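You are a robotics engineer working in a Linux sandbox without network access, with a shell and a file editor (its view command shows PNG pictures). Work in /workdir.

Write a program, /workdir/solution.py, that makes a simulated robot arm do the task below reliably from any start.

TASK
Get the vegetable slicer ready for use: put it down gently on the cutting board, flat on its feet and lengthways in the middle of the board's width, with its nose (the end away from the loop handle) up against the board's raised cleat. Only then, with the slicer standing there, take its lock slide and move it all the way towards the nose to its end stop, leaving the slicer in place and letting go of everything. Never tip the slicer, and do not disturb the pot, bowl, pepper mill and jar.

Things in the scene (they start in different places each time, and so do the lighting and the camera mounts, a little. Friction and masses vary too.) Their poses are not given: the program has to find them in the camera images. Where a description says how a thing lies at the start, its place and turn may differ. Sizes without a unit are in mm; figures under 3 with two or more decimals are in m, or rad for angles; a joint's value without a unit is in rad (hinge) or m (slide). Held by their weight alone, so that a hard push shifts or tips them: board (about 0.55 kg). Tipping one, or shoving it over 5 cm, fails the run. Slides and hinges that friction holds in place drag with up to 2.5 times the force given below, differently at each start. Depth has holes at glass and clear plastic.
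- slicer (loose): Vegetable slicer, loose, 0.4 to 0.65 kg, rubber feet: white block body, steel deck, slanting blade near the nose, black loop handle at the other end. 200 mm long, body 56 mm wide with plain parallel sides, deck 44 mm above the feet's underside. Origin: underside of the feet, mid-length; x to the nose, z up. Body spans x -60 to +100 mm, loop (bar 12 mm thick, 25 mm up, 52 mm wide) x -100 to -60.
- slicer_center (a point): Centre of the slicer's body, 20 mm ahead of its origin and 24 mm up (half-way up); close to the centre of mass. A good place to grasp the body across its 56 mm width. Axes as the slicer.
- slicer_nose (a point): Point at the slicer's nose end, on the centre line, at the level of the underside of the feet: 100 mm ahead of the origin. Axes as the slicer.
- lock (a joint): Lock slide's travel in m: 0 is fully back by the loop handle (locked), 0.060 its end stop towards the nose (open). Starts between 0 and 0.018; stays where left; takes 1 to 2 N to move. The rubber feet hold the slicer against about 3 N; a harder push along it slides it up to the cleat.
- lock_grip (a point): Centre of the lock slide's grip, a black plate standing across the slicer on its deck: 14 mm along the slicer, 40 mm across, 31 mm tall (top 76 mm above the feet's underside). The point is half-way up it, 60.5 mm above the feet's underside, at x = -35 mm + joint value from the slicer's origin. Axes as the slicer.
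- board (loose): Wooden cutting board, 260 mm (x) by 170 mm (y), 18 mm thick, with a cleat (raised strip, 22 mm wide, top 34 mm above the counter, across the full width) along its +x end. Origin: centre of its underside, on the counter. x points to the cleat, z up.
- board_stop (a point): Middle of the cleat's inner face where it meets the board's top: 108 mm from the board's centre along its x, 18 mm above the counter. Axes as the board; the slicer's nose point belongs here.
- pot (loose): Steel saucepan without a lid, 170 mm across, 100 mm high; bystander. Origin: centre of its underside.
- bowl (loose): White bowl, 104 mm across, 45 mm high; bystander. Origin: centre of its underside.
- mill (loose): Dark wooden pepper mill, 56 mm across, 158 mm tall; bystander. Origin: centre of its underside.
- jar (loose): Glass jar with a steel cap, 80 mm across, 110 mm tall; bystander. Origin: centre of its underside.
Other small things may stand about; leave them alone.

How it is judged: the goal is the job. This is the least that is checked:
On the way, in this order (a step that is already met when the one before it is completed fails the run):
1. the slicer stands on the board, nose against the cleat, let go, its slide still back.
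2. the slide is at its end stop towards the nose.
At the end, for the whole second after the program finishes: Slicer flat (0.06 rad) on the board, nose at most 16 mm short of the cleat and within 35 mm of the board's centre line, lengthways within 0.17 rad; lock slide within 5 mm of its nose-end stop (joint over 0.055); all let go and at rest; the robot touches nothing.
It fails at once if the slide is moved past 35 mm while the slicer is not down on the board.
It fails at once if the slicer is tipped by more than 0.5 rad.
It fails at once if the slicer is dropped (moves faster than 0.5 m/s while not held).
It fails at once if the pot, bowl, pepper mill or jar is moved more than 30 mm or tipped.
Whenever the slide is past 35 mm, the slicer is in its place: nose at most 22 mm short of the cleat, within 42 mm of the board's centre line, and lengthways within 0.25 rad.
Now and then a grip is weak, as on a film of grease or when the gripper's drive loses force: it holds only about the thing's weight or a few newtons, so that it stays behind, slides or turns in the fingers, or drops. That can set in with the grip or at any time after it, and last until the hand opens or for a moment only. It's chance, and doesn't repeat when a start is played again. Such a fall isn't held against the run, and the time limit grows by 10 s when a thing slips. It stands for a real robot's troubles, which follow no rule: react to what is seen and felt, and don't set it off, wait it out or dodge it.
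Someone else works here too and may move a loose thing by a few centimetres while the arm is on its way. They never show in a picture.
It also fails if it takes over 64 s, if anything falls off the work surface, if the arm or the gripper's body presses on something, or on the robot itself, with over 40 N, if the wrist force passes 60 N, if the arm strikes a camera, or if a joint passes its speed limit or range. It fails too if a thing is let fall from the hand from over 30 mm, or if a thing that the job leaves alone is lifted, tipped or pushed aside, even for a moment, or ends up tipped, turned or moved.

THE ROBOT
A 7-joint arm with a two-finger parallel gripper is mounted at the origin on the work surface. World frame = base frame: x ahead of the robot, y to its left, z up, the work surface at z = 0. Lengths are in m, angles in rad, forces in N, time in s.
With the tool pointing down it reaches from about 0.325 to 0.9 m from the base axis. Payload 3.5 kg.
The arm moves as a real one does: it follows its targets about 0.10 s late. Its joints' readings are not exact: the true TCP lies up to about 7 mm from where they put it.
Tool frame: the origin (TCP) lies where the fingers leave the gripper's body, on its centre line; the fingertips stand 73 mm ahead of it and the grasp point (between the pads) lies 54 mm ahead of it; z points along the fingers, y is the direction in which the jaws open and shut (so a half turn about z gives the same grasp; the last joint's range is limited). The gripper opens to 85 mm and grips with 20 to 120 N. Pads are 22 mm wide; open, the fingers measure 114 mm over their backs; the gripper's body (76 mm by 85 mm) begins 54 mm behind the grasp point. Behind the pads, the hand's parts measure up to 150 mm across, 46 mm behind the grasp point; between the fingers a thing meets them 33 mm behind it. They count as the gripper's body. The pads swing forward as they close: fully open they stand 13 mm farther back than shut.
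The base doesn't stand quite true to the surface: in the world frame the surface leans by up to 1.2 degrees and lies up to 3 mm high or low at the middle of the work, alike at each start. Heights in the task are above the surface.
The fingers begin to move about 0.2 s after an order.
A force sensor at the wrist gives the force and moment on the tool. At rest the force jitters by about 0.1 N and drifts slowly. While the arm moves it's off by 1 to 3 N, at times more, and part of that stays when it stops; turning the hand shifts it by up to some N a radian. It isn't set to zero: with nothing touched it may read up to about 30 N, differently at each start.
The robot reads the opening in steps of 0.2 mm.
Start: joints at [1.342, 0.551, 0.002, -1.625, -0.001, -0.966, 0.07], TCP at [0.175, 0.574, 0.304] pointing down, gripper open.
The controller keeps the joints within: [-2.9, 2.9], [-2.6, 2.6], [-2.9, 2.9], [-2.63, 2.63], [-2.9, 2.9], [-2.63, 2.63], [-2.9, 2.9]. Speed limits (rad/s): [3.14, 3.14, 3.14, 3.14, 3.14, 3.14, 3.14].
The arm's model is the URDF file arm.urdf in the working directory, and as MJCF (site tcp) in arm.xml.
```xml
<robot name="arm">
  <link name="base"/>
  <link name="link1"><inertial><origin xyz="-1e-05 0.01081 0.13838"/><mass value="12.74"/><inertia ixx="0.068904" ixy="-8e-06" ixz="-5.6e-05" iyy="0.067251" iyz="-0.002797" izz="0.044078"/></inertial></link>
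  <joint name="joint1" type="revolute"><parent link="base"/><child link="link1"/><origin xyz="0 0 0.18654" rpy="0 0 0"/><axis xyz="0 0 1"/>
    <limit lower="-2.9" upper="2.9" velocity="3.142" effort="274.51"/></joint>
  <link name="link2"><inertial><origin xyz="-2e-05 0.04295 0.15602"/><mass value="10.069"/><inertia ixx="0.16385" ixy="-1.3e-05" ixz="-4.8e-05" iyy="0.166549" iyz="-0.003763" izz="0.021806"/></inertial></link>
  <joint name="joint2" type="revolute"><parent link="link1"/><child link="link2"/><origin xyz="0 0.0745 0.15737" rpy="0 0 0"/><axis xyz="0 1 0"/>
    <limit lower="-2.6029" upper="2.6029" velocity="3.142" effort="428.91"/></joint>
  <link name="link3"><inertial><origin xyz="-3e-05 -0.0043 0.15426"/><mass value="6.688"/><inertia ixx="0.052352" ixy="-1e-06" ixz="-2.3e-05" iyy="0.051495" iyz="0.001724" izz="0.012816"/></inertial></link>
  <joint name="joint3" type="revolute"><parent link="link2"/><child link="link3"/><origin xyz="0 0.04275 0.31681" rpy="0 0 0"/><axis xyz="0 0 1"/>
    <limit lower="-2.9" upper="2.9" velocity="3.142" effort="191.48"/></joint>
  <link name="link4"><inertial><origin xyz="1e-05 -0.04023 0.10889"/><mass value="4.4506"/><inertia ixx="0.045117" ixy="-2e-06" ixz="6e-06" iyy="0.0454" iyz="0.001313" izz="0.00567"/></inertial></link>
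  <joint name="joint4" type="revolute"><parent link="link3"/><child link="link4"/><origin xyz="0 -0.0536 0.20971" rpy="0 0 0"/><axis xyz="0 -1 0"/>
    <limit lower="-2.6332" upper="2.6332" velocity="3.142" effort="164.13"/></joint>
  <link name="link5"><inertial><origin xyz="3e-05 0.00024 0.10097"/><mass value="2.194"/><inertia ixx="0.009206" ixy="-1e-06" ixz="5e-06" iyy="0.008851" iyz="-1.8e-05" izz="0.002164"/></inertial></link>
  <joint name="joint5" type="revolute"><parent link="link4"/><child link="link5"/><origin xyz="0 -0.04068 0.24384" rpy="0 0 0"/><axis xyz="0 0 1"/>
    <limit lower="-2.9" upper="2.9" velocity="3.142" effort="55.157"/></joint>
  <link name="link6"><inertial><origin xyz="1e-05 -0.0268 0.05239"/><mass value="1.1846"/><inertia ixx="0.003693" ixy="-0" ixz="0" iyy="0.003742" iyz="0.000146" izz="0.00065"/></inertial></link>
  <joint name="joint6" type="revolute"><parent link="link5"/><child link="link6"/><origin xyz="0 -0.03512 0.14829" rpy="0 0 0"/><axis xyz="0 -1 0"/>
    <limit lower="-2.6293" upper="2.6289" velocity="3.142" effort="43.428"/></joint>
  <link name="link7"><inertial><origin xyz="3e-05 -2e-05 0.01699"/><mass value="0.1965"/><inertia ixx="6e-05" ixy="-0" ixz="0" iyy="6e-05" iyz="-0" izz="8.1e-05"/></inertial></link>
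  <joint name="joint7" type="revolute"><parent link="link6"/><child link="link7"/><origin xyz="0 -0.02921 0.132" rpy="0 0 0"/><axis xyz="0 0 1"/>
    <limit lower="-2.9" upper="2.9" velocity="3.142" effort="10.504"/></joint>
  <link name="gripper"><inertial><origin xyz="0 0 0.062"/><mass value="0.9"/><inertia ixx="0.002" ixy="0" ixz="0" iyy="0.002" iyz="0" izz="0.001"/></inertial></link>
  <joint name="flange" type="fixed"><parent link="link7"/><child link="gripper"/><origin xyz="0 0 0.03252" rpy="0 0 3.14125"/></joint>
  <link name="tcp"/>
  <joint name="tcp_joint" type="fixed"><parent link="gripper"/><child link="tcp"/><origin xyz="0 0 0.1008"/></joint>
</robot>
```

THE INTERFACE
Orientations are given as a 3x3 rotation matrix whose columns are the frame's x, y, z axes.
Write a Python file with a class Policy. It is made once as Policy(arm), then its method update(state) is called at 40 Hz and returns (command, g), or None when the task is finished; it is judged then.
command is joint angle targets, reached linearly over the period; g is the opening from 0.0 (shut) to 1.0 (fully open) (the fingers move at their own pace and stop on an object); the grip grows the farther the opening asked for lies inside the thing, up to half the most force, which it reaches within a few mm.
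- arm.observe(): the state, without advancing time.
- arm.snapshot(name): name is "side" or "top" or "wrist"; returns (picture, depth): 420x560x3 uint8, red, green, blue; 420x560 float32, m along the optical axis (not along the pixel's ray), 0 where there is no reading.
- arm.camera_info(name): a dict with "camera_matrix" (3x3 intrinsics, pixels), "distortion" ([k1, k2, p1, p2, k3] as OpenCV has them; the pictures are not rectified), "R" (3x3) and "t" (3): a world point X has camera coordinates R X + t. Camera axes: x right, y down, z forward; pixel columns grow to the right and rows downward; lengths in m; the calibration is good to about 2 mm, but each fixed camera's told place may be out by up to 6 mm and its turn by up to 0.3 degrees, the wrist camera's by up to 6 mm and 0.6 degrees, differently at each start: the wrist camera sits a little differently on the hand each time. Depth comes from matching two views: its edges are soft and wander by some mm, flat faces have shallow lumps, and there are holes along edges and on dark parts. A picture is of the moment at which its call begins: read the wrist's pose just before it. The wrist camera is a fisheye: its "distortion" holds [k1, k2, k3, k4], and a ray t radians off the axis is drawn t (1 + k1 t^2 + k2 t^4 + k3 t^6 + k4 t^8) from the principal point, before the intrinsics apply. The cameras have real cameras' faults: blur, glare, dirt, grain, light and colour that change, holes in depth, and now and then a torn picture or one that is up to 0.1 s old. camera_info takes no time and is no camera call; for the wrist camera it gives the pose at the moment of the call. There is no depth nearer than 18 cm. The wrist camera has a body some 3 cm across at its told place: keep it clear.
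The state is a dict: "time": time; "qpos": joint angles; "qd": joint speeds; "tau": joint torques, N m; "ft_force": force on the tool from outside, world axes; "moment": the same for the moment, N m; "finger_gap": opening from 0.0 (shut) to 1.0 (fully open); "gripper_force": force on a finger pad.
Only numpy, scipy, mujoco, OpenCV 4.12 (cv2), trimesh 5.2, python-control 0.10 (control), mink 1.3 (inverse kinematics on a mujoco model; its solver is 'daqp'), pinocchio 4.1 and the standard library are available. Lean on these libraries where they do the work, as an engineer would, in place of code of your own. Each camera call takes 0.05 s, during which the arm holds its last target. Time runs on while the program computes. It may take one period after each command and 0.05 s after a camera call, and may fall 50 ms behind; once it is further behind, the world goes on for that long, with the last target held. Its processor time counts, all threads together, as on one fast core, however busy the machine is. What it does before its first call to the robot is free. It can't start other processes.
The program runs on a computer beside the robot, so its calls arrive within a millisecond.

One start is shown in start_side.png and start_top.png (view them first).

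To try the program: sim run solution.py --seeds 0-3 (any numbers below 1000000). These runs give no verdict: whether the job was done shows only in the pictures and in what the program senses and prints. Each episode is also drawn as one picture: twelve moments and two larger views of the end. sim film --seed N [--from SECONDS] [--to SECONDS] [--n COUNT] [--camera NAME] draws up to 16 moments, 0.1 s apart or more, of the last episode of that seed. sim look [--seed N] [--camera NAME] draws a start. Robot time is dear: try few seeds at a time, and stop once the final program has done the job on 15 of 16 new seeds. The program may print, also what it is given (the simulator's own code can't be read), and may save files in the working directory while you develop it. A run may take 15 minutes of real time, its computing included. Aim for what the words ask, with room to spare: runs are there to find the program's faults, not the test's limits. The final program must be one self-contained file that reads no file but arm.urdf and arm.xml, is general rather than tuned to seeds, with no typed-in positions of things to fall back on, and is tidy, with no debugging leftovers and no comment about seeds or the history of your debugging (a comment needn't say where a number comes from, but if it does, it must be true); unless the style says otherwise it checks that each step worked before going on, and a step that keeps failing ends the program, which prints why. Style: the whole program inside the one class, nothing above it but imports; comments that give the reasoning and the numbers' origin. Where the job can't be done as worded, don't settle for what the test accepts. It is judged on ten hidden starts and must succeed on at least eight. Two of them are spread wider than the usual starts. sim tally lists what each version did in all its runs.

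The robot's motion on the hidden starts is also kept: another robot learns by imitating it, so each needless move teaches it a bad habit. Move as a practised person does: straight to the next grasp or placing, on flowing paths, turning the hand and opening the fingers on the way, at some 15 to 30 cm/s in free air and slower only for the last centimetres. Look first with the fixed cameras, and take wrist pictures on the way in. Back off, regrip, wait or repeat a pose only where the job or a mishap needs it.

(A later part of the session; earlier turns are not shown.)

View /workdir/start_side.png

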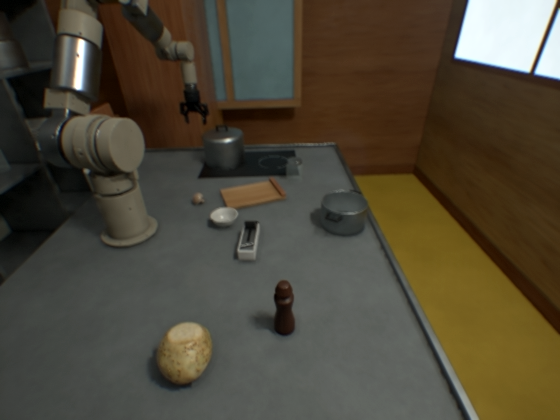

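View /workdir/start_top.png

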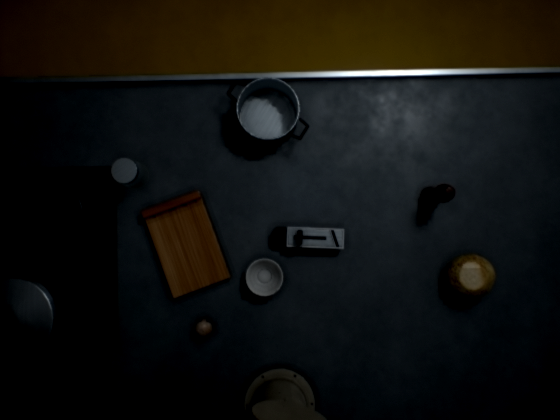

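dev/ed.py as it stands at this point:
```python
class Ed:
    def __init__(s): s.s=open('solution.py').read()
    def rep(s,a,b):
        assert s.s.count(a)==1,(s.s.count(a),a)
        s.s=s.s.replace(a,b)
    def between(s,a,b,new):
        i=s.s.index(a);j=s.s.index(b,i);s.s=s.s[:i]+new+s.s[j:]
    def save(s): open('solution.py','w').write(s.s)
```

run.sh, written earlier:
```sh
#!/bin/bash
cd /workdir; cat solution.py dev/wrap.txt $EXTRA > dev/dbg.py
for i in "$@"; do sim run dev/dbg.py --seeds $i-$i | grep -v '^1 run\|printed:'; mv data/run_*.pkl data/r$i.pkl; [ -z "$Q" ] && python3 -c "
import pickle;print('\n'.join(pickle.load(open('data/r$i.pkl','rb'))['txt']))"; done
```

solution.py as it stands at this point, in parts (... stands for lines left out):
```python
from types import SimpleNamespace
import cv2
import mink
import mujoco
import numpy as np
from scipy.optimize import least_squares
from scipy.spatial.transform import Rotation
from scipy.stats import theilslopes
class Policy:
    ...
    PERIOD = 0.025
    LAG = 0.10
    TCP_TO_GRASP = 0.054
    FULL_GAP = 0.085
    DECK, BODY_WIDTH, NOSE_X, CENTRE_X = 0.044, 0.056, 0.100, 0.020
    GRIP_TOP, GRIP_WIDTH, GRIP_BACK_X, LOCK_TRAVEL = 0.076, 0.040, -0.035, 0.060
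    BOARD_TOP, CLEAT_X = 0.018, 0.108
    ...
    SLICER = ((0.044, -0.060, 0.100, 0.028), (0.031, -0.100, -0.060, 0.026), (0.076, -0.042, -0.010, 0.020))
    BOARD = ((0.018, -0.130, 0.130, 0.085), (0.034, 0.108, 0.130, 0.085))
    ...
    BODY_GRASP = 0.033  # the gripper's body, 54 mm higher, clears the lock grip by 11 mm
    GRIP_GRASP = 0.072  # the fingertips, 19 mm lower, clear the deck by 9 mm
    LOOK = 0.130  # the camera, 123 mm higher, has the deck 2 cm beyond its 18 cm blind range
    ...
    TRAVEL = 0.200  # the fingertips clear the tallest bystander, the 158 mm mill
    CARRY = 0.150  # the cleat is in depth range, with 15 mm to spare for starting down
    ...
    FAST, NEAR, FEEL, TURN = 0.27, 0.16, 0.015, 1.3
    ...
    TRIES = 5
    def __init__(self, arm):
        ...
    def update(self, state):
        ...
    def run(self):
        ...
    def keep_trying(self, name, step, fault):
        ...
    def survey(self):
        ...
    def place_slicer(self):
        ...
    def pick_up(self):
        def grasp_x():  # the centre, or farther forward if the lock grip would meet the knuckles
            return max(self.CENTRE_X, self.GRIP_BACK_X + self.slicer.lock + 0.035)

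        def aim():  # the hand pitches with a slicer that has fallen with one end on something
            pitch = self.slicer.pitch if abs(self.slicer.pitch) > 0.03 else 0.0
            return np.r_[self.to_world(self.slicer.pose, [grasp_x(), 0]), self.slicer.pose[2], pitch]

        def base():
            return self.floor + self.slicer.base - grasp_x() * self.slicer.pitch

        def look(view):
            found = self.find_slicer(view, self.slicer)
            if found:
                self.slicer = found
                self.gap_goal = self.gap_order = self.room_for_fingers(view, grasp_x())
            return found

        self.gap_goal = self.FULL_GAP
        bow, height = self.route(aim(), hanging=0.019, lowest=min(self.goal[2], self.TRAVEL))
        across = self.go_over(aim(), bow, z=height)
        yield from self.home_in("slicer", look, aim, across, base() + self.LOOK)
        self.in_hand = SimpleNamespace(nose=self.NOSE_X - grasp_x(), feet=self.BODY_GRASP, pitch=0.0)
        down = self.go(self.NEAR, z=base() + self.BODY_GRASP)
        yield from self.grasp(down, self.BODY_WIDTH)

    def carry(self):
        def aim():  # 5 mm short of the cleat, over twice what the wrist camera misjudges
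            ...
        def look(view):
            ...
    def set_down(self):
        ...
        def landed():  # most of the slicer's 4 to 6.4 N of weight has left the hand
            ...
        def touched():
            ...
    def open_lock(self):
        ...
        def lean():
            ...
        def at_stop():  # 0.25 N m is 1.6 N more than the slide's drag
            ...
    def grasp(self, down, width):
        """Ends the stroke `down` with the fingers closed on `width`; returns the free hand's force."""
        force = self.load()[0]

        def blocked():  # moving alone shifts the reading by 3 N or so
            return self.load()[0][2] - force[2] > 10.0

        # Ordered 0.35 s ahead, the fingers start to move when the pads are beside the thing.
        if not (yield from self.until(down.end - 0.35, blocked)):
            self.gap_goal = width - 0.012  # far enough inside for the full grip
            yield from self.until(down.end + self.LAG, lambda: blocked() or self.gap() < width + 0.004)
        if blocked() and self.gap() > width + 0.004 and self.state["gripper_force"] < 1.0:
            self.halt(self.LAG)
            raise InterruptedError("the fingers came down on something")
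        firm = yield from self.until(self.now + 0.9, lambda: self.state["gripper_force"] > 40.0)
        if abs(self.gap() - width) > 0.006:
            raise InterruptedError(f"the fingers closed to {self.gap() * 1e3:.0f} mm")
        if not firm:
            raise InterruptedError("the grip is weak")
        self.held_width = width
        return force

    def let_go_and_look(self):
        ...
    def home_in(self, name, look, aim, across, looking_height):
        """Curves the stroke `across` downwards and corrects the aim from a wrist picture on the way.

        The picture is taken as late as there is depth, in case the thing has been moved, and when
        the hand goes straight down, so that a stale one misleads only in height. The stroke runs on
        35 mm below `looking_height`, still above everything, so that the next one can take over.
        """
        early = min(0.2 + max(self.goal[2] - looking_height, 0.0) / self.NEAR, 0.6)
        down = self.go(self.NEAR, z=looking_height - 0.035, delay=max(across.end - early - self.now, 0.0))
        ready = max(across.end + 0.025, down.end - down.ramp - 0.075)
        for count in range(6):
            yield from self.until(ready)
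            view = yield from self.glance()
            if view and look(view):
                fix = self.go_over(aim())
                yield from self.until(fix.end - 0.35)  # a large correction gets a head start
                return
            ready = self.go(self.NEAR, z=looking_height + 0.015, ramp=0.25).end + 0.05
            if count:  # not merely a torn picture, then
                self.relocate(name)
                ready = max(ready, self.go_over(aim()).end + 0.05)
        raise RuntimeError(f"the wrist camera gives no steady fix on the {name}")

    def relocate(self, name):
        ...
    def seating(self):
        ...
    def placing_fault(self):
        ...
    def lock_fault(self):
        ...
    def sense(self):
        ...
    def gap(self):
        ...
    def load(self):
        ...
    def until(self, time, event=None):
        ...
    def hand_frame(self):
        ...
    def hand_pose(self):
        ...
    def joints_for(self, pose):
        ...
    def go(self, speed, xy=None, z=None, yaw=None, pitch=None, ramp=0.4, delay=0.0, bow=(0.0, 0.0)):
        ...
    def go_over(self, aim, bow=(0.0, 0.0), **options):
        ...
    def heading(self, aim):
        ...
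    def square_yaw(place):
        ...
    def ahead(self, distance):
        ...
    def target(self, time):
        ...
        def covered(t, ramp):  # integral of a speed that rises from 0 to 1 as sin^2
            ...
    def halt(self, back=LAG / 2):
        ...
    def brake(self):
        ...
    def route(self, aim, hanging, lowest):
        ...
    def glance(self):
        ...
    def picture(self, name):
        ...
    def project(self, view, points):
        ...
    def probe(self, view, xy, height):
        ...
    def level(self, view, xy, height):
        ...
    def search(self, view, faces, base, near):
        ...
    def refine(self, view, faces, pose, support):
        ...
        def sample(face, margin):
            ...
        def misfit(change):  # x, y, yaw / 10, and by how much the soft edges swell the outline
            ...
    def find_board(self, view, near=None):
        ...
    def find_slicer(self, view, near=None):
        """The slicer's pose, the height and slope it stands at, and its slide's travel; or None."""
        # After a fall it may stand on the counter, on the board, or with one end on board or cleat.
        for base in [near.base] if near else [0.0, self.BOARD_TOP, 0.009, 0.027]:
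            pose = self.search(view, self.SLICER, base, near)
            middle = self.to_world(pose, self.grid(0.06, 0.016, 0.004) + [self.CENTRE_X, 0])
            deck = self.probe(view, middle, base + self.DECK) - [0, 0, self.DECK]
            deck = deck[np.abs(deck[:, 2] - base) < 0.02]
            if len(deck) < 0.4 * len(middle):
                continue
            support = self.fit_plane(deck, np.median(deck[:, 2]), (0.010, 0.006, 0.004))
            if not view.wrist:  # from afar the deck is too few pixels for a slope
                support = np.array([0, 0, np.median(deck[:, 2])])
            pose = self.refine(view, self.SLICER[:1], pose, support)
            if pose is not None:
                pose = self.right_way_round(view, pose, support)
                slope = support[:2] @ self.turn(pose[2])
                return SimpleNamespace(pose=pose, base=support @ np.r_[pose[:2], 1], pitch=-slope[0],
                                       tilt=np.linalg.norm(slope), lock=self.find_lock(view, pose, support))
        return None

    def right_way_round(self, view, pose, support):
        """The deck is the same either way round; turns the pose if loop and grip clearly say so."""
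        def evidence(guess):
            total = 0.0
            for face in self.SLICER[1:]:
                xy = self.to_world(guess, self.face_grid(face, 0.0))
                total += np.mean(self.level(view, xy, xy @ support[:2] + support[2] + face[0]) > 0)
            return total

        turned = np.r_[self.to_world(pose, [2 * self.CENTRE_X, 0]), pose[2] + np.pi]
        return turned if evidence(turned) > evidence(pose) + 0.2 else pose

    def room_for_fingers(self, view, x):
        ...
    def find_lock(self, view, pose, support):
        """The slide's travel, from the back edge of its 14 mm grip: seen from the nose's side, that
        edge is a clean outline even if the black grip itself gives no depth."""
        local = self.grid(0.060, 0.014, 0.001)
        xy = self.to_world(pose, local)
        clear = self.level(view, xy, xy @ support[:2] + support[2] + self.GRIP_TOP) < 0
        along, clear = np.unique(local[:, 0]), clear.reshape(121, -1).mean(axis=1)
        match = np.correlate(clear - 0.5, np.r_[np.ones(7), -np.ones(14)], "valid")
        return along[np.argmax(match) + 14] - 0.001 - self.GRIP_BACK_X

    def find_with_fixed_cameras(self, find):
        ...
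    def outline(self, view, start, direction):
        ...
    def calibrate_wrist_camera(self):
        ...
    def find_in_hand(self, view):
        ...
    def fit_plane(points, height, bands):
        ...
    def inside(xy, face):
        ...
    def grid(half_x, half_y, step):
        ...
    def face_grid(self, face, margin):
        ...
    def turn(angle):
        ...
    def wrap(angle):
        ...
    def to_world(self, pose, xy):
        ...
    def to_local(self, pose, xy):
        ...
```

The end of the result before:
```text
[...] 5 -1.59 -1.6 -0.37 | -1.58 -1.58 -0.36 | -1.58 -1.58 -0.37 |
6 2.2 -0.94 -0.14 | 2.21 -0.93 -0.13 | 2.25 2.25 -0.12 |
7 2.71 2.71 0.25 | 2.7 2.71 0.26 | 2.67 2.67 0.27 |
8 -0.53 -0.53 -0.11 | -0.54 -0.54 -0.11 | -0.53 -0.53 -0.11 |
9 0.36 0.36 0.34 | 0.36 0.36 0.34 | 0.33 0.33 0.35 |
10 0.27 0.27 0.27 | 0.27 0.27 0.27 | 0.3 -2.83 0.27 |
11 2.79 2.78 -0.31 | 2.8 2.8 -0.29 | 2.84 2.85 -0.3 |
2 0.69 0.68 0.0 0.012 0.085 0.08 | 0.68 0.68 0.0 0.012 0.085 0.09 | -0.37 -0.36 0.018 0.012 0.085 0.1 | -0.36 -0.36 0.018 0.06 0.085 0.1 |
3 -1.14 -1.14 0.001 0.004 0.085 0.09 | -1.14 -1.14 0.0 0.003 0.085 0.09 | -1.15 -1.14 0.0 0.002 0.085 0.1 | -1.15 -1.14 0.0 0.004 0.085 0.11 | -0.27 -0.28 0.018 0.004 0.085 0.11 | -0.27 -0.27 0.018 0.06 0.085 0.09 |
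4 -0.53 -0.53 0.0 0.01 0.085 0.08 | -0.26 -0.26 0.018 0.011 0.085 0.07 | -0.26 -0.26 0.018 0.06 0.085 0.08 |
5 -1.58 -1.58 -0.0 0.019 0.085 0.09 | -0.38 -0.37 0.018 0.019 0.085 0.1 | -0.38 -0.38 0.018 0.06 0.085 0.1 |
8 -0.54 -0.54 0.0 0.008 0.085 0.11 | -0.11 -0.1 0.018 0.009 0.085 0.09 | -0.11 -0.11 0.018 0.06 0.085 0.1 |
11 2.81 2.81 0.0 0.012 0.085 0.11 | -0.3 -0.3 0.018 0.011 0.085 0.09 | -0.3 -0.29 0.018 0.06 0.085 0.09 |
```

```bash
cd /workdir; python3 - <<'E'
import sys;sys.path.insert(0,'dev')
from ed import Ed
e=Ed()
e.between("        for count in range(6):","        raise RuntimeError(f\"the wrist",'''        for count in range(6):
            yield from self.until(ready)
            view = yield from self.glance()
            found = view and look(view)
            if not found and count:  # not merely a torn picture, then
                self.relocate(name)
            fix = self.go_over(aim())
            if found and np.linalg.norm(fix.delta[:2]) < 0.06 and np.abs(fix.delta[3:]).max() < 0.5:
                yield from self.until(fix.end - 0.35)  # a correction of centimetres gets a head start
                return
            up = self.go(self.NEAR, z=looking_height + 0.015, ramp=0.25)
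            ready = max(fix.end, up.end) + 0.05
''')
e.save()
E
cat > dev/f_drop.txt <<'E'

_B2=Policy
class Policy(_B2):
    t0=None;done=False
    def update(s,st):
        r=super().update(st)
        if r is None: return r
        if s.held_width==s.BODY_WIDTH and not s.done:
            if np.linalg.norm(s.target(s.now)[:2]-s.goal[:2])<DIST and s.target(s.now)[2]>.14 and s.t0 is None: s.t0=s.now
            if s.t0 is not None:
                if s.now<s.t0+.15: return r[0],.72
                s.done=True
        return r
E
(echo; echo DIST=0.16; cat dev/f_drop.txt) > dev/f1.txt
(echo; echo DIST=0.07; cat dev/f_drop.txt) > dev/f2.txt
cat > dev/f3.txt <<'E'

_B2=Policy
class Policy(_B2):
    n=0
    def survey(s):
        super().survey()
        s.board.pose[:2]+=[-.045,.02]
    def find_slicer(s,v,near=None):
        r=super().find_slicer(v,near)
        if v.wrist and r:
            s.n+=1
            if s.n==1: r.pose[:2]=s.to_world(r.pose,[0,.027])
        return r
E
cat > dev/f4.txt <<'E'

_B2=Policy
class Policy(_B2):
    def survey(s):
        super().survey()
        s.board.pose[:2]+=[.04,.03]
        p=s.slicer.pose; s.slicer.pose=np.r_[s.to_world(p,[.04,0]),p[2]+np.pi]
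E
EXTRA=dev/f1.txt dev/run.sh 7; EXTRA=dev/f2.txt dev/run.sh 9; EXTRA=dev/f3.txt dev/run.sh 10; EXTRA=dev/f4.txt dev/run.sh 0
```

```text
seed 7: ran (9.98 s, 0.28 s of it while the program computed)
  peaks (forces smoothed over 0.04 s; joint_speed as a share of its limit): {'wrist_N': 12.45, 'joint_speed': 0.57}
    7.7 s, placing the slicer: it slipped out of the fingers.
    8.6 s, placing the slicer: the slicer is not flat on the board.
    Stopped: the slicer is out of place with its slide too far open to lift it.
seed 7 drawn, picture: /workdir/pics/film_23_7.png
 0.10 S pose=[ 0.5287 -0.2434  2.7149] base=0.0006 pitch=-0.0 tilt=0.0 lock=0.007 fl 0.0 wide
 0.10 B pose=[0.4688 0.2751 0.25  ] fl 0.0
 0.33 route [0. 0.] 0.22 shift 0.0004
 4.15 S pose=[ 0.5259 -0.2502  2.6772] base=0.0002 pitch=-0.0039 tilt=0.0051 lock=0.009 fl 0.0025 
 5.25 route [-0. -0.] 0.153 shift 0.0004
 8.57 B pose=[0.4607 0.2818 0.1445] fl 0.0021
 8.57 S None fl 0.0021 
 8.57 S None fl 0.0021 
 8.57 S pose=[0.4805 0.1783 4.2907] base=0.0274 pitch=0.1309 tilt=0.16 lock=0.088 fl 0.0021 wide
 8.57 seat [0.157  0.1897 2.137 ]
seed 9: ran (18.57 s, 0.3 s of it while the program computed)
  peaks (forces smoothed over 0.04 s; joint_speed as a share of its limit): {'wrist_N': 19.57, 'joint_speed': 0.29}; upsets: ['slicer was moved 22 mm at 3.6 s']
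    7.9 s, placing the slicer: it slipped out of the fingers.
    8.8 s, placing the slicer: the slicer is not flat on the board.
    Done: nose 0 mm from the cleat, 1 mm off the centre line, 0.00 rad askew, slide at 59 mm.
seed 9 drawn, picture: /workdir/pics/film_24_9.png
 0.10 S pose=[ 0.5289 -0.1455  0.3567] base=0.0011 pitch=-0.0 tilt=0.0 lock=0.009 fl 0.0 wide
 0.10 B pose=[0.4826 0.3032 0.3367] fl 0.0
 0.40 route [0. 0.] 0.221 shift -0.0034
 3.98 S pose=[ 0.5057 -0.1658  0.3249] base=-0.0 pitch=-0.0046 tilt=0.0062 lock=0.009 fl 0.0011 
 5.30 route [-0. -0.] 0.151 shift -0.0034
 8.78 B pose=[0.4815 0.2958 0.3298] fl 0.0005
 8.78 S pose=[0.4953 0.2927 0.3397] base=0.0215 pitch=-0.078 tilt=0.0782 lock=0.007 fl 0.0005 
 8.78 seat [0.     0.0064 0.0099]
 8.78 route [0. 0.] 0.149 shift -0.0034
 9.38 S pose=[0.4952 0.2929 0.3387] base=0.0216 pitch=-0.0797 tilt=0.0797 lock=0.006 fl 0.0005 
10.47 route [-0. -0.] 0.15 shift -0.0034
11.25 H nose=0.0808 feet=0.033 pitch=-0.0
11.25 B pose=[0.4806 0.2956 0.3283] fl 0.0004
12.75 halt left [ 2.5 -0.   0. ]
13.18 halt left [  0.    0.  -12.1]
14.18 B pose=[0.483  0.2963 0.328 ] fl 0.0004
14.18 S pose=[0.4911 0.2982 0.327 ] base=0.0177 pitch=-0.0056 tilt=0.0058 lock=0.007 fl 0.0004 
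14.18 seat [0.     0.0009 0.0011]
14.18 seat [0.     0.0009 0.0011]
16.38 halt left [ 4.6 -0.   0. ]
17.23 B pose=[0.4834 0.2962 0.3302] fl 0.0004
17.23 S pose=[0.4923 0.2989 0.3275] base=0.0178 pitch=-0.0034 tilt=0.0079 lock=0.059 fl 0.0004 
17.23 seat [0.     0.0006 0.0028]
seed 10: stopped at 3.24 s: the force at the wrist passed 60 N (3.24 s, 0.18 s of it while the program computed)
  peaks (forces smoothed over 0.04 s; joint_speed as a share of its limit): {'wrist_N': 63.07, 'joint_speed': 0.21}
    3.2 s, placing the slicer: the fingers closed to 64 mm.
seed 10 drawn, picture: /workdir/pics/film_25_10.png
seed 0: ran (17.87 s, 0.24 s of it while the program computed)
  peaks (forces smoothed over 0.04 s; joint_speed as a share of its limit): {'wrist_N': 17.75, 'joint_speed': 0.41}
    Done: nose 0 mm from the cleat, 0 mm off the centre line, 0.00 rad askew, slide at 60 mm.
seed 0 drawn, picture: /workdir/pics/film_26_0.png
 0.10 S pose=[0.5151 0.094  0.4626] base=0.0016 pitch=-0.0 tilt=0.0 lock=0.016 fl 0.0 wide
 0.10 B pose=[ 0.5709 -0.222   0.1803] fl 0.0
 0.33 route [0. 0.] 0.218 shift -0.0025
 3.93 S pose=[0.518  0.0899 6.7539] base=0.0003 pitch=-0.0024 tilt=0.0035 lock=0.016 fl 0.0038 
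 6.88 S pose=[0.5132 0.0886 6.7544] base=-0.0 pitch=-0.006 tilt=0.0073 lock=0.017 fl 0.0039 
 8.31 route [0. 0.] 0.154 shift -0.0025
10.38 H nose=0.0796 feet=0.033 pitch=-0.0
10.38 B pose=[ 0.5653 -0.2265  0.1736] fl 0.0039
12.16 halt left [4.7 0.  0. ]
12.61 halt left [  0.    0.  -11.8]
13.61 B pose=[ 0.5651 -0.227   0.1761] fl 0.0039
13.61 S pose=[ 0.5742 -0.2257  0.1758] base=0.018 pitch=-0.0034 tilt=0.0051 lock=0.017 fl 0.0039 
13.61 seat [0.     0.0004 0.0003]
13.61 seat [0.     0.0004 0.0003]
15.66 halt left [4.2 0.  0. ]
16.51 B pose=[ 0.5658 -0.2272  0.1749] fl 0.0039
16.51 S pose=[ 0.5753 -0.2258  0.1738] base=0.0181 pitch=-0.0076 tilt=0.0111 lock=0.06 fl 0.0039 
16.51 seat [0.     0.0004 0.0012]
mv: cannot stat 'data/run_*.pkl': No such file or directory
Traceback (most recent call last):
  File "<string>", line 2, in <module>
    import pickle;print('\n'.join(pickle.load(open('data/r10.pkl','rb'))['txt']))
                                              ~~~~^^^^^^^^^^^^^^^^^^^^^
FileNotFoundError: [Errno 2] No such file or directory: 'data/r10.pkl'
```

```bash
cd /workdir; python3 dev/plot.py 7
```

View /workdir/dev/w.png

View /workdir/pics/film_23_7.png

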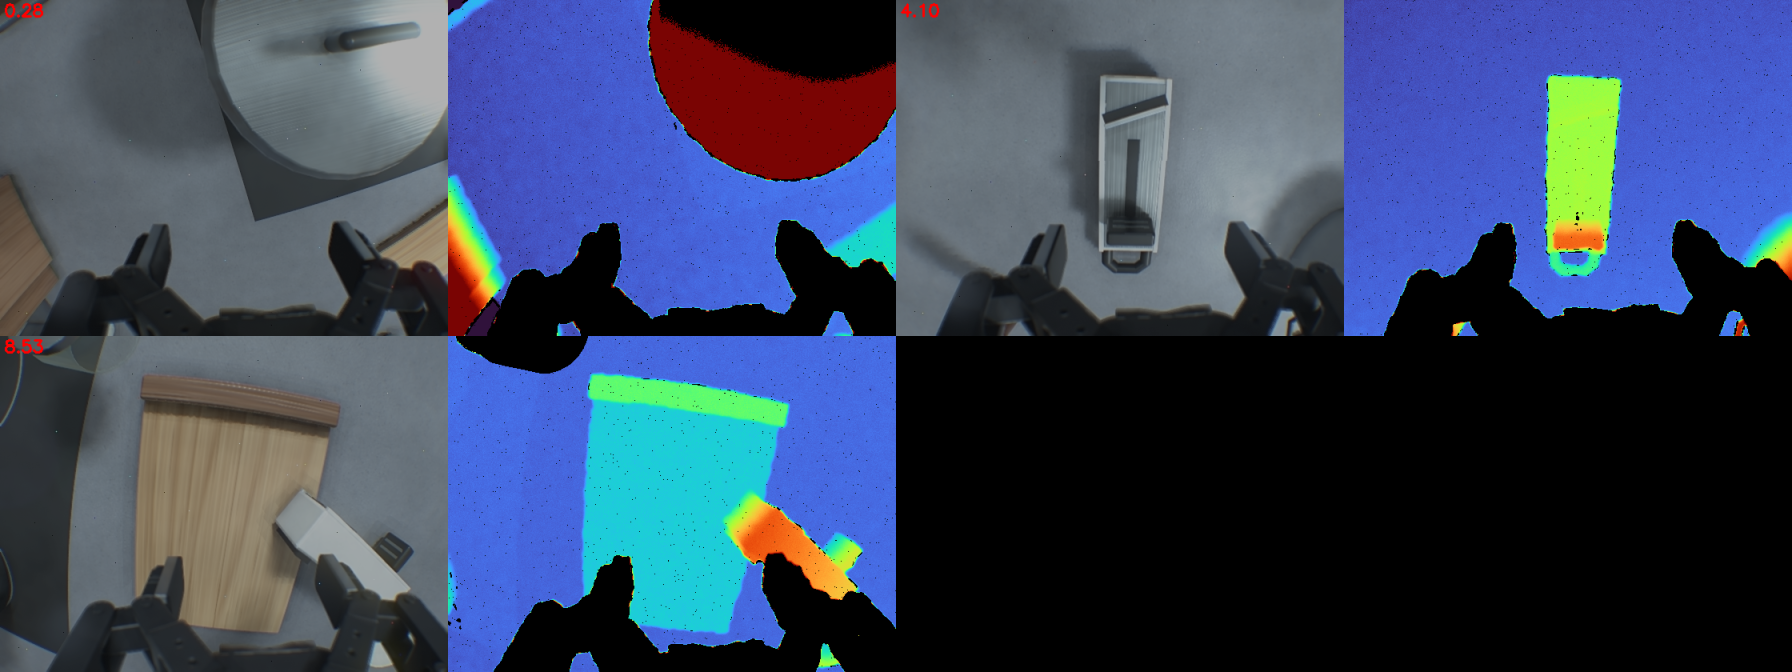

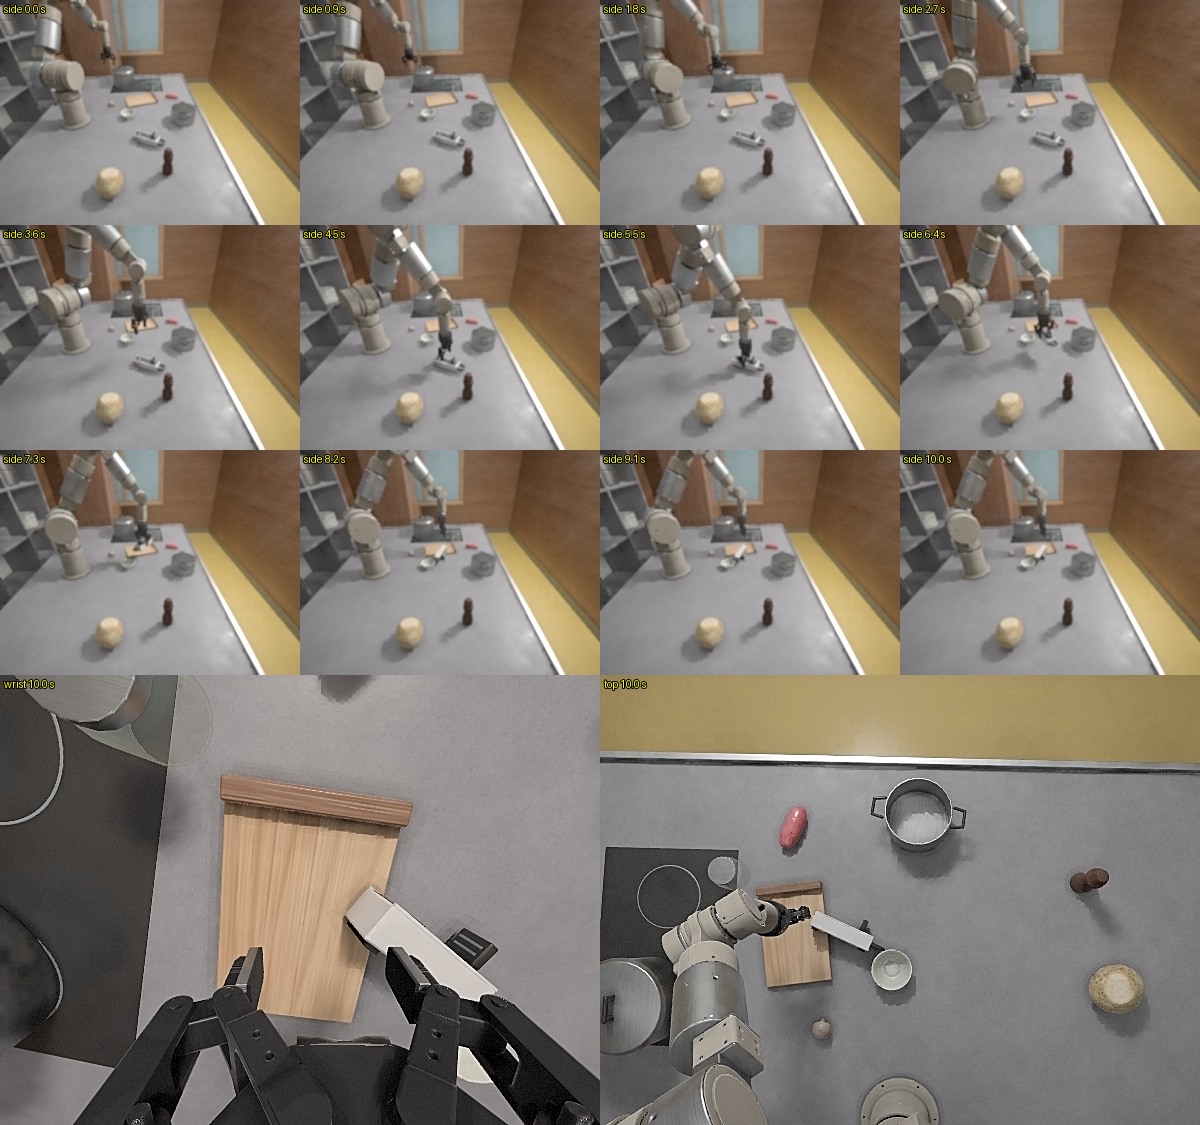

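```bash
cd /workdir; python3 - <<'E'
import sys;sys.path.insert(0,'dev')
from ed import Ed
e=Ed()
e.rep('''        down = self.go(self.NEAR, z=base() + self.BODY_GRASP)
        yield from self.grasp(down, self.BODY_WIDTH)
''','''        # The fingertips pass the deck slowly enough to stop within the force limit should one meet it.
        down = self.go(self.NEAR, z=base() + self.BODY_GRASP + 0.022)
        low = self.go(0.06, z=base() + self.BODY_GRASP, ramp=0.25, delay=down.end - 0.25 - self.now)
        yield from self.grasp(low, self.BODY_WIDTH)
''')
e.between("        # Ordered 0.35 s ahead","            self.halt(self.LAG)",'''        # Ordered 0.35 s ahead, the fingers start to move when the pads are beside the thing.
        # Once they are about to touch it, their own push on it is no sign of trouble.
        if not (yield from self.until(down.end - 0.35, blocked)):
            self.gap_goal = width - 0.012  # far enough inside for the full grip
            yield from self.until(down.end + self.LAG, lambda: blocked() or self.gap() < width + 0.007)
        if blocked() and self.gap() > width + 0.007:
''')
e.between("            if pose is not None:\n                pose = self.right","    def right_way",'''            if pose is None:
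                continue
            pose = self.right_way_round(view, pose, support)
            lock = self.find_lock(view, pose, support)
            if lock is not None or not view.wrist:  # near by, no grip on top means it is not on its feet
                slope = support[:2] @ self.turn(pose[2])
                return SimpleNamespace(pose=pose, base=support @ np.r_[pose[:2], 1], pitch=-slope[0],
                                       tilt=np.linalg.norm(slope), lock=lock if view.wrist else 0.0)
        return None

''')
e.rep("lock = self.find_lock(view, pose, support)\n            if lock is not None or not view.wrist:","lock = self.find_lock(view, pose, support) if view.wrist else 0.0  # too fine to read from afar\n            if lock is not None:")
e.rep("lock=lock if view.wrist else 0.0)","lock=lock)")
e.rep("# near by, no grip on top means it is not on its feet","# with no grip on top, it is not on its feet")
e.rep('''        return along[np.argmax(match) + 14] - 0.001 - self.GRIP_BACK_X
''','''        travel = along[np.argmax(match) + 14] - 0.001 - self.GRIP_BACK_X  # the soft outline reads 1 mm forward
        # A perfect match scores 10.5 and a bare deck -3.5.
        return travel if match.max() > 4 and -0.008 < travel < self.LOCK_TRAVEL + 0.008 else None
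''')
e.rep("black grip itself gives no depth.\"\"\"","black grip itself gives no depth. None if there is no grip.\"\"\"")
e.save()
E
EXTRA=dev/f3.txt dev/run.sh 10; python3 dev/plot.py 10
```

View /workdir/dev/plot.png

```text
seed 10: ran (16.98 s, 0.18 s of it while the program computed)
  peaks (forces smoothed over 0.04 s; joint_speed as a share of its limit): {'wrist_N': 47.77, 'joint_speed': 0.18}
    3.4 s, placing the slicer: the fingers came down on something.
    4.3 s, placing the slicer: the slicer is not flat on the board.
    Done: nose 0 mm from the cleat, 0 mm off the centre line, 0.00 rad askew, slide at 60 mm.
seed 10 drawn, picture: /workdir/pics/film_27_10.png
 0.10 S pose=[0.5088 0.2731 0.2711] base=0.0016 pitch=-0.0 tilt=0.0 lock=0.0 fl 0.0 wide
 0.10 B pose=[ 0.4811 -0.3144  0.2705] fl 0.0
 0.33 route [0. 0.] 0.217 shift 0.003
 2.61 S pose=[0.5117 0.2641 0.2412] base=0.0002 pitch=-0.0065 tilt=0.0101 lock=0.018 fl -0.0017 
 3.36 halt left [  0.    0.  -27.2]
 4.31 B None fl -0.0017
 4.31 S None fl -0.0017 
 4.31 S pose=[0.5126 0.2645 0.2419] base=0.0002 pitch=-0.0039 tilt=0.0039 lock=0.017 fl -0.0017 
 4.31 seat [0.     0.5153 0.0286]
 4.31 route [0. 0.] 0.146 shift 0.003
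 4.93 S pose=[0.5129 0.2638 0.2476] base=0.0001 pitch=-0.0063 tilt=0.0105 lock=0.018 fl -0.0017 
 6.41 route [ 0. -0.] 0.148 shift 0.003
 9.43 H nose=0.08 feet=0.0291 pitch=-0.0
 9.43 B pose=[ 0.4743 -0.3199  0.2675] fl 0.0022
11.33 halt left [ 1.8  0.  -0. ]
11.66 halt left [  0.    0.  -13.6]
12.68 B pose=[ 0.4769 -0.3203  0.268 ] fl 0.0022
12.68 S pose=[ 0.4851 -0.3179  0.2704] base=0.0183 pitch=-0.0081 tilt=0.0104 lock=0.018 fl 0.0022 
12.68 seat [0.     0.0004 0.0024]
12.68 seat [0.     0.0004 0.0024]
14.83 halt left [ 2.6 -0.   0. ]
15.68 B pose=[ 0.478  -0.3208  0.2669] fl 0.0022
15.68 S pose=[ 0.487  -0.3187  0.2691] base=0.0185 pitch=-0.0038 tilt=0.0058 lock=0.06 fl 0.0022 
15.68 seat [0.     0.0001 0.0022]
```

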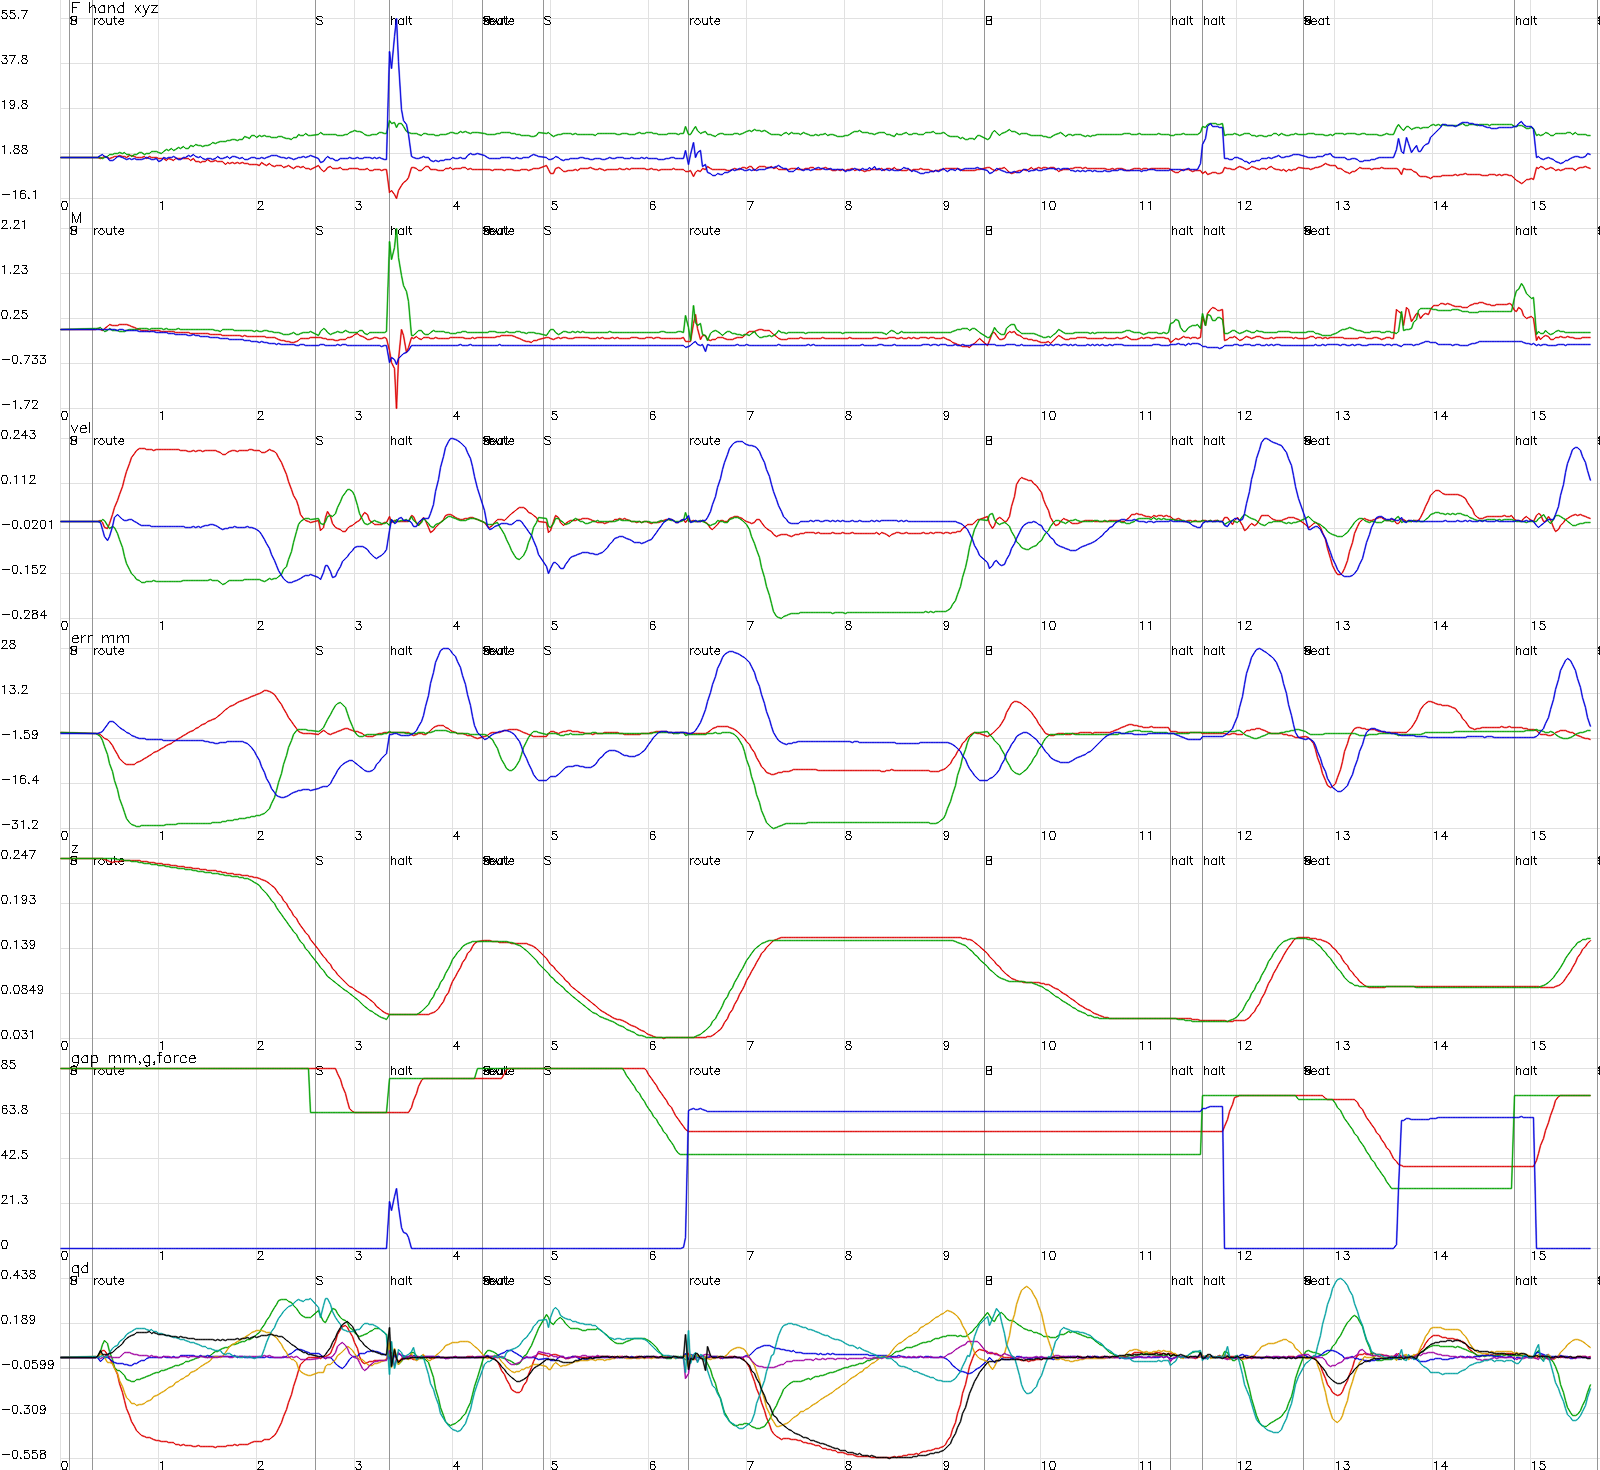

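```bash
cd /workdir; Q=1 dev/run.sh 100 101 102 103 104 105 106 107 | grep -v drawn; python3 - <<'E'
import pickle
for i in range(100,108):
    print(i,*[t for t in pickle.load(open(f'data/r{i}.pkl','rb'))['txt'] if 'halt' in t or 'None' in t or 'route' in t or ' H ' in t],sep='\n   ')
E
```

```text
seed 100: ran (15.76 s, 0.26 s of it while the program computed)
  peaks (forces smoothed over 0.04 s; joint_speed as a share of its limit): {'wrist_N': 17.08, 'joint_speed': 0.5}
    Done: nose 0 mm from the cleat, 2 mm off the centre line, 0.01 rad askew, slide at 60 mm.
seed 101: ran (14.85 s, 0.17 s of it while the program computed)
  peaks (forces smoothed over 0.04 s; joint_speed as a share of its limit): {'wrist_N': 19.03, 'joint_speed': 0.51}
    Done: nose 0 mm from the cleat, 1 mm off the centre line, 0.00 rad askew, slide at 60 mm.
seed 102: ran (15.09 s, 0.19 s of it while the program computed)
  peaks (forces smoothed over 0.04 s; joint_speed as a share of its limit): {'wrist_N': 15.31, 'joint_speed': 0.49}; upsets: ['slicer was moved 26 mm at 1.7 s']
    Done: nose 0 mm from the cleat, 1 mm off the centre line, 0.00 rad askew, slide at 60 mm.
seed 103: ran (16.07 s, 0.22 s of it while the program computed)
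  peaks (forces smoothed over 0.04 s; joint_speed as a share of its limit): {'wrist_N': 17.84, 'joint_speed': 0.21}; upsets: ['slicer was moved 18 mm at 3.2 s']
    Done: nose 0 mm from the cleat, 2 mm off the centre line, 0.00 rad askew, slide at 61 mm.
seed 104: ran (13.58 s, 0.26 s of it while the program computed)
  peaks (forces smoothed over 0.04 s; joint_speed as a share of its limit): {'wrist_N': 17.66, 'joint_speed': 0.32}
    Done: nose 0 mm from the cleat, 1 mm off the centre line, 0.00 rad askew, slide at 60 mm.
seed 105: ran (14.86 s, 0.26 s of it while the program computed)
  peaks (forces smoothed over 0.04 s; joint_speed as a share of its limit): {'wrist_N': 16.53, 'joint_speed': 0.3}; upsets: ['slicer was moved 29 mm at 2.4 s']
    Done: nose 0 mm from the cleat, 1 mm off the centre line, 0.00 rad askew, slide at 60 mm.
seed 106: ran (15.13 s, 0.23 s of it while the program computed)
  peaks (forces smoothed over 0.04 s; joint_speed as a share of its limit): {'wrist_N': 18.03, 'joint_speed': 0.21}
    Done: nose 0 mm from the cleat, 0 mm off the centre line, 0.00 rad askew, slide at 59 mm.
seed 107: ran (15.07 s, 0.23 s of it while the program computed)
  peaks (forces smoothed over 0.04 s; joint_speed as a share of its limit): {'wrist_N': 14.74, 'joint_speed': 0.59}
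    Done: nose 0 mm from the cleat, 0 mm off the centre line, 0.01 rad askew, slide at 60 mm.
100
    0.41 route [0. 0.] 0.218 shift 0.0006
    5.21 route [ 0. -0.] 0.154 shift 0.0006
    8.21 H nose=0.08 feet=0.0334 pitch=-0.0
    9.71 halt left [2.5 0.  0. ]
   10.23 halt left [  0.    0.  -10.6]
   13.61 halt left [ 2.8 -0.   0. ]
101
    0.33 route [0. 0.] 0.221 shift -0.0009
    5.05 route [-0.  0.] 0.155 shift -0.0009
    7.38 H nose=0.0812 feet=0.0346 pitch=-0.0
    8.85 halt left [ 2.9 -0.   0. ]
    9.35 halt left [  0.   0. -11.]
   12.70 halt left [3.1 0.  0. ]
102
    0.34 route [0. 0.] 0.219 shift -0.0004
    4.09 route [0. 0.] 0.15 shift -0.0004
    7.42 H nose=0.0812 feet=0.0314 pitch=-0.0
    8.92 halt left [2.9 0.  0. ]
    9.29 halt left [  0.    0.  -12.9]
   12.94 halt left [0. 0. 0.]
103
    0.32 route [0. 0.] 0.215 shift -0.003
    5.79 route [-0. -0.] 0.15 shift -0.003
    8.54 H nose=0.0804 feet=0.0322 pitch=-0.0
   10.04 halt left [ 2.9 -0.  -0. ]
   10.52 halt left [  0.    0.  -11.4]
   13.87 halt left [1.6 0.  0. ]
104
    0.35 route [0. 0.] 0.222 shift 0.0011
    4.15 route [0. 0.] 0.156 shift 0.0011
    6.40 H nose=0.0796 feet=0.0314 pitch=-0.0
    7.90 halt left [ 2.5  0.  -0. ]
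    8.22 halt left [  0.    0.  -13.6]
   11.38 halt left [ 3.1 -0.   0. ]
105
    0.36 route [0. 0.] 0.216 shift -0.0062
    4.41 route [ 0. -0.] 0.153 shift -0.0062
    7.43 H nose=0.08 feet=0.0306 pitch=-0.0
    9.01 halt left [2.5 0.  0. ]
    9.33 halt left [  0.    0.  -13.6]
   12.66 halt left [ 2.9 -0.   0. ]
106
    0.33 route [0. 0.] 0.22 shift -0.0018
    5.33 route [-0.  0.] 0.157 shift -0.0018
    7.83 H nose=0.0808 feet=0.0314 pitch=-0.0
    9.23 halt left [4. 0. 0.]
    9.56 halt left [  0.    0.  -13.6]
   12.93 halt left [3.3 0.  0. ]
107
    0.33 route [0. 0.] 0.219 shift -0.0028
    4.70 route [ 0. -0.] 0.159 shift -0.0028
    7.35 H nose=0.0787 feet=0.0355 pitch=-0.0
    8.88 halt left [2.1 0.  0. ]
    9.62 halt left [ 0.   0.  -7.3]
   12.88 halt left [2.8 0.  0. ]
```

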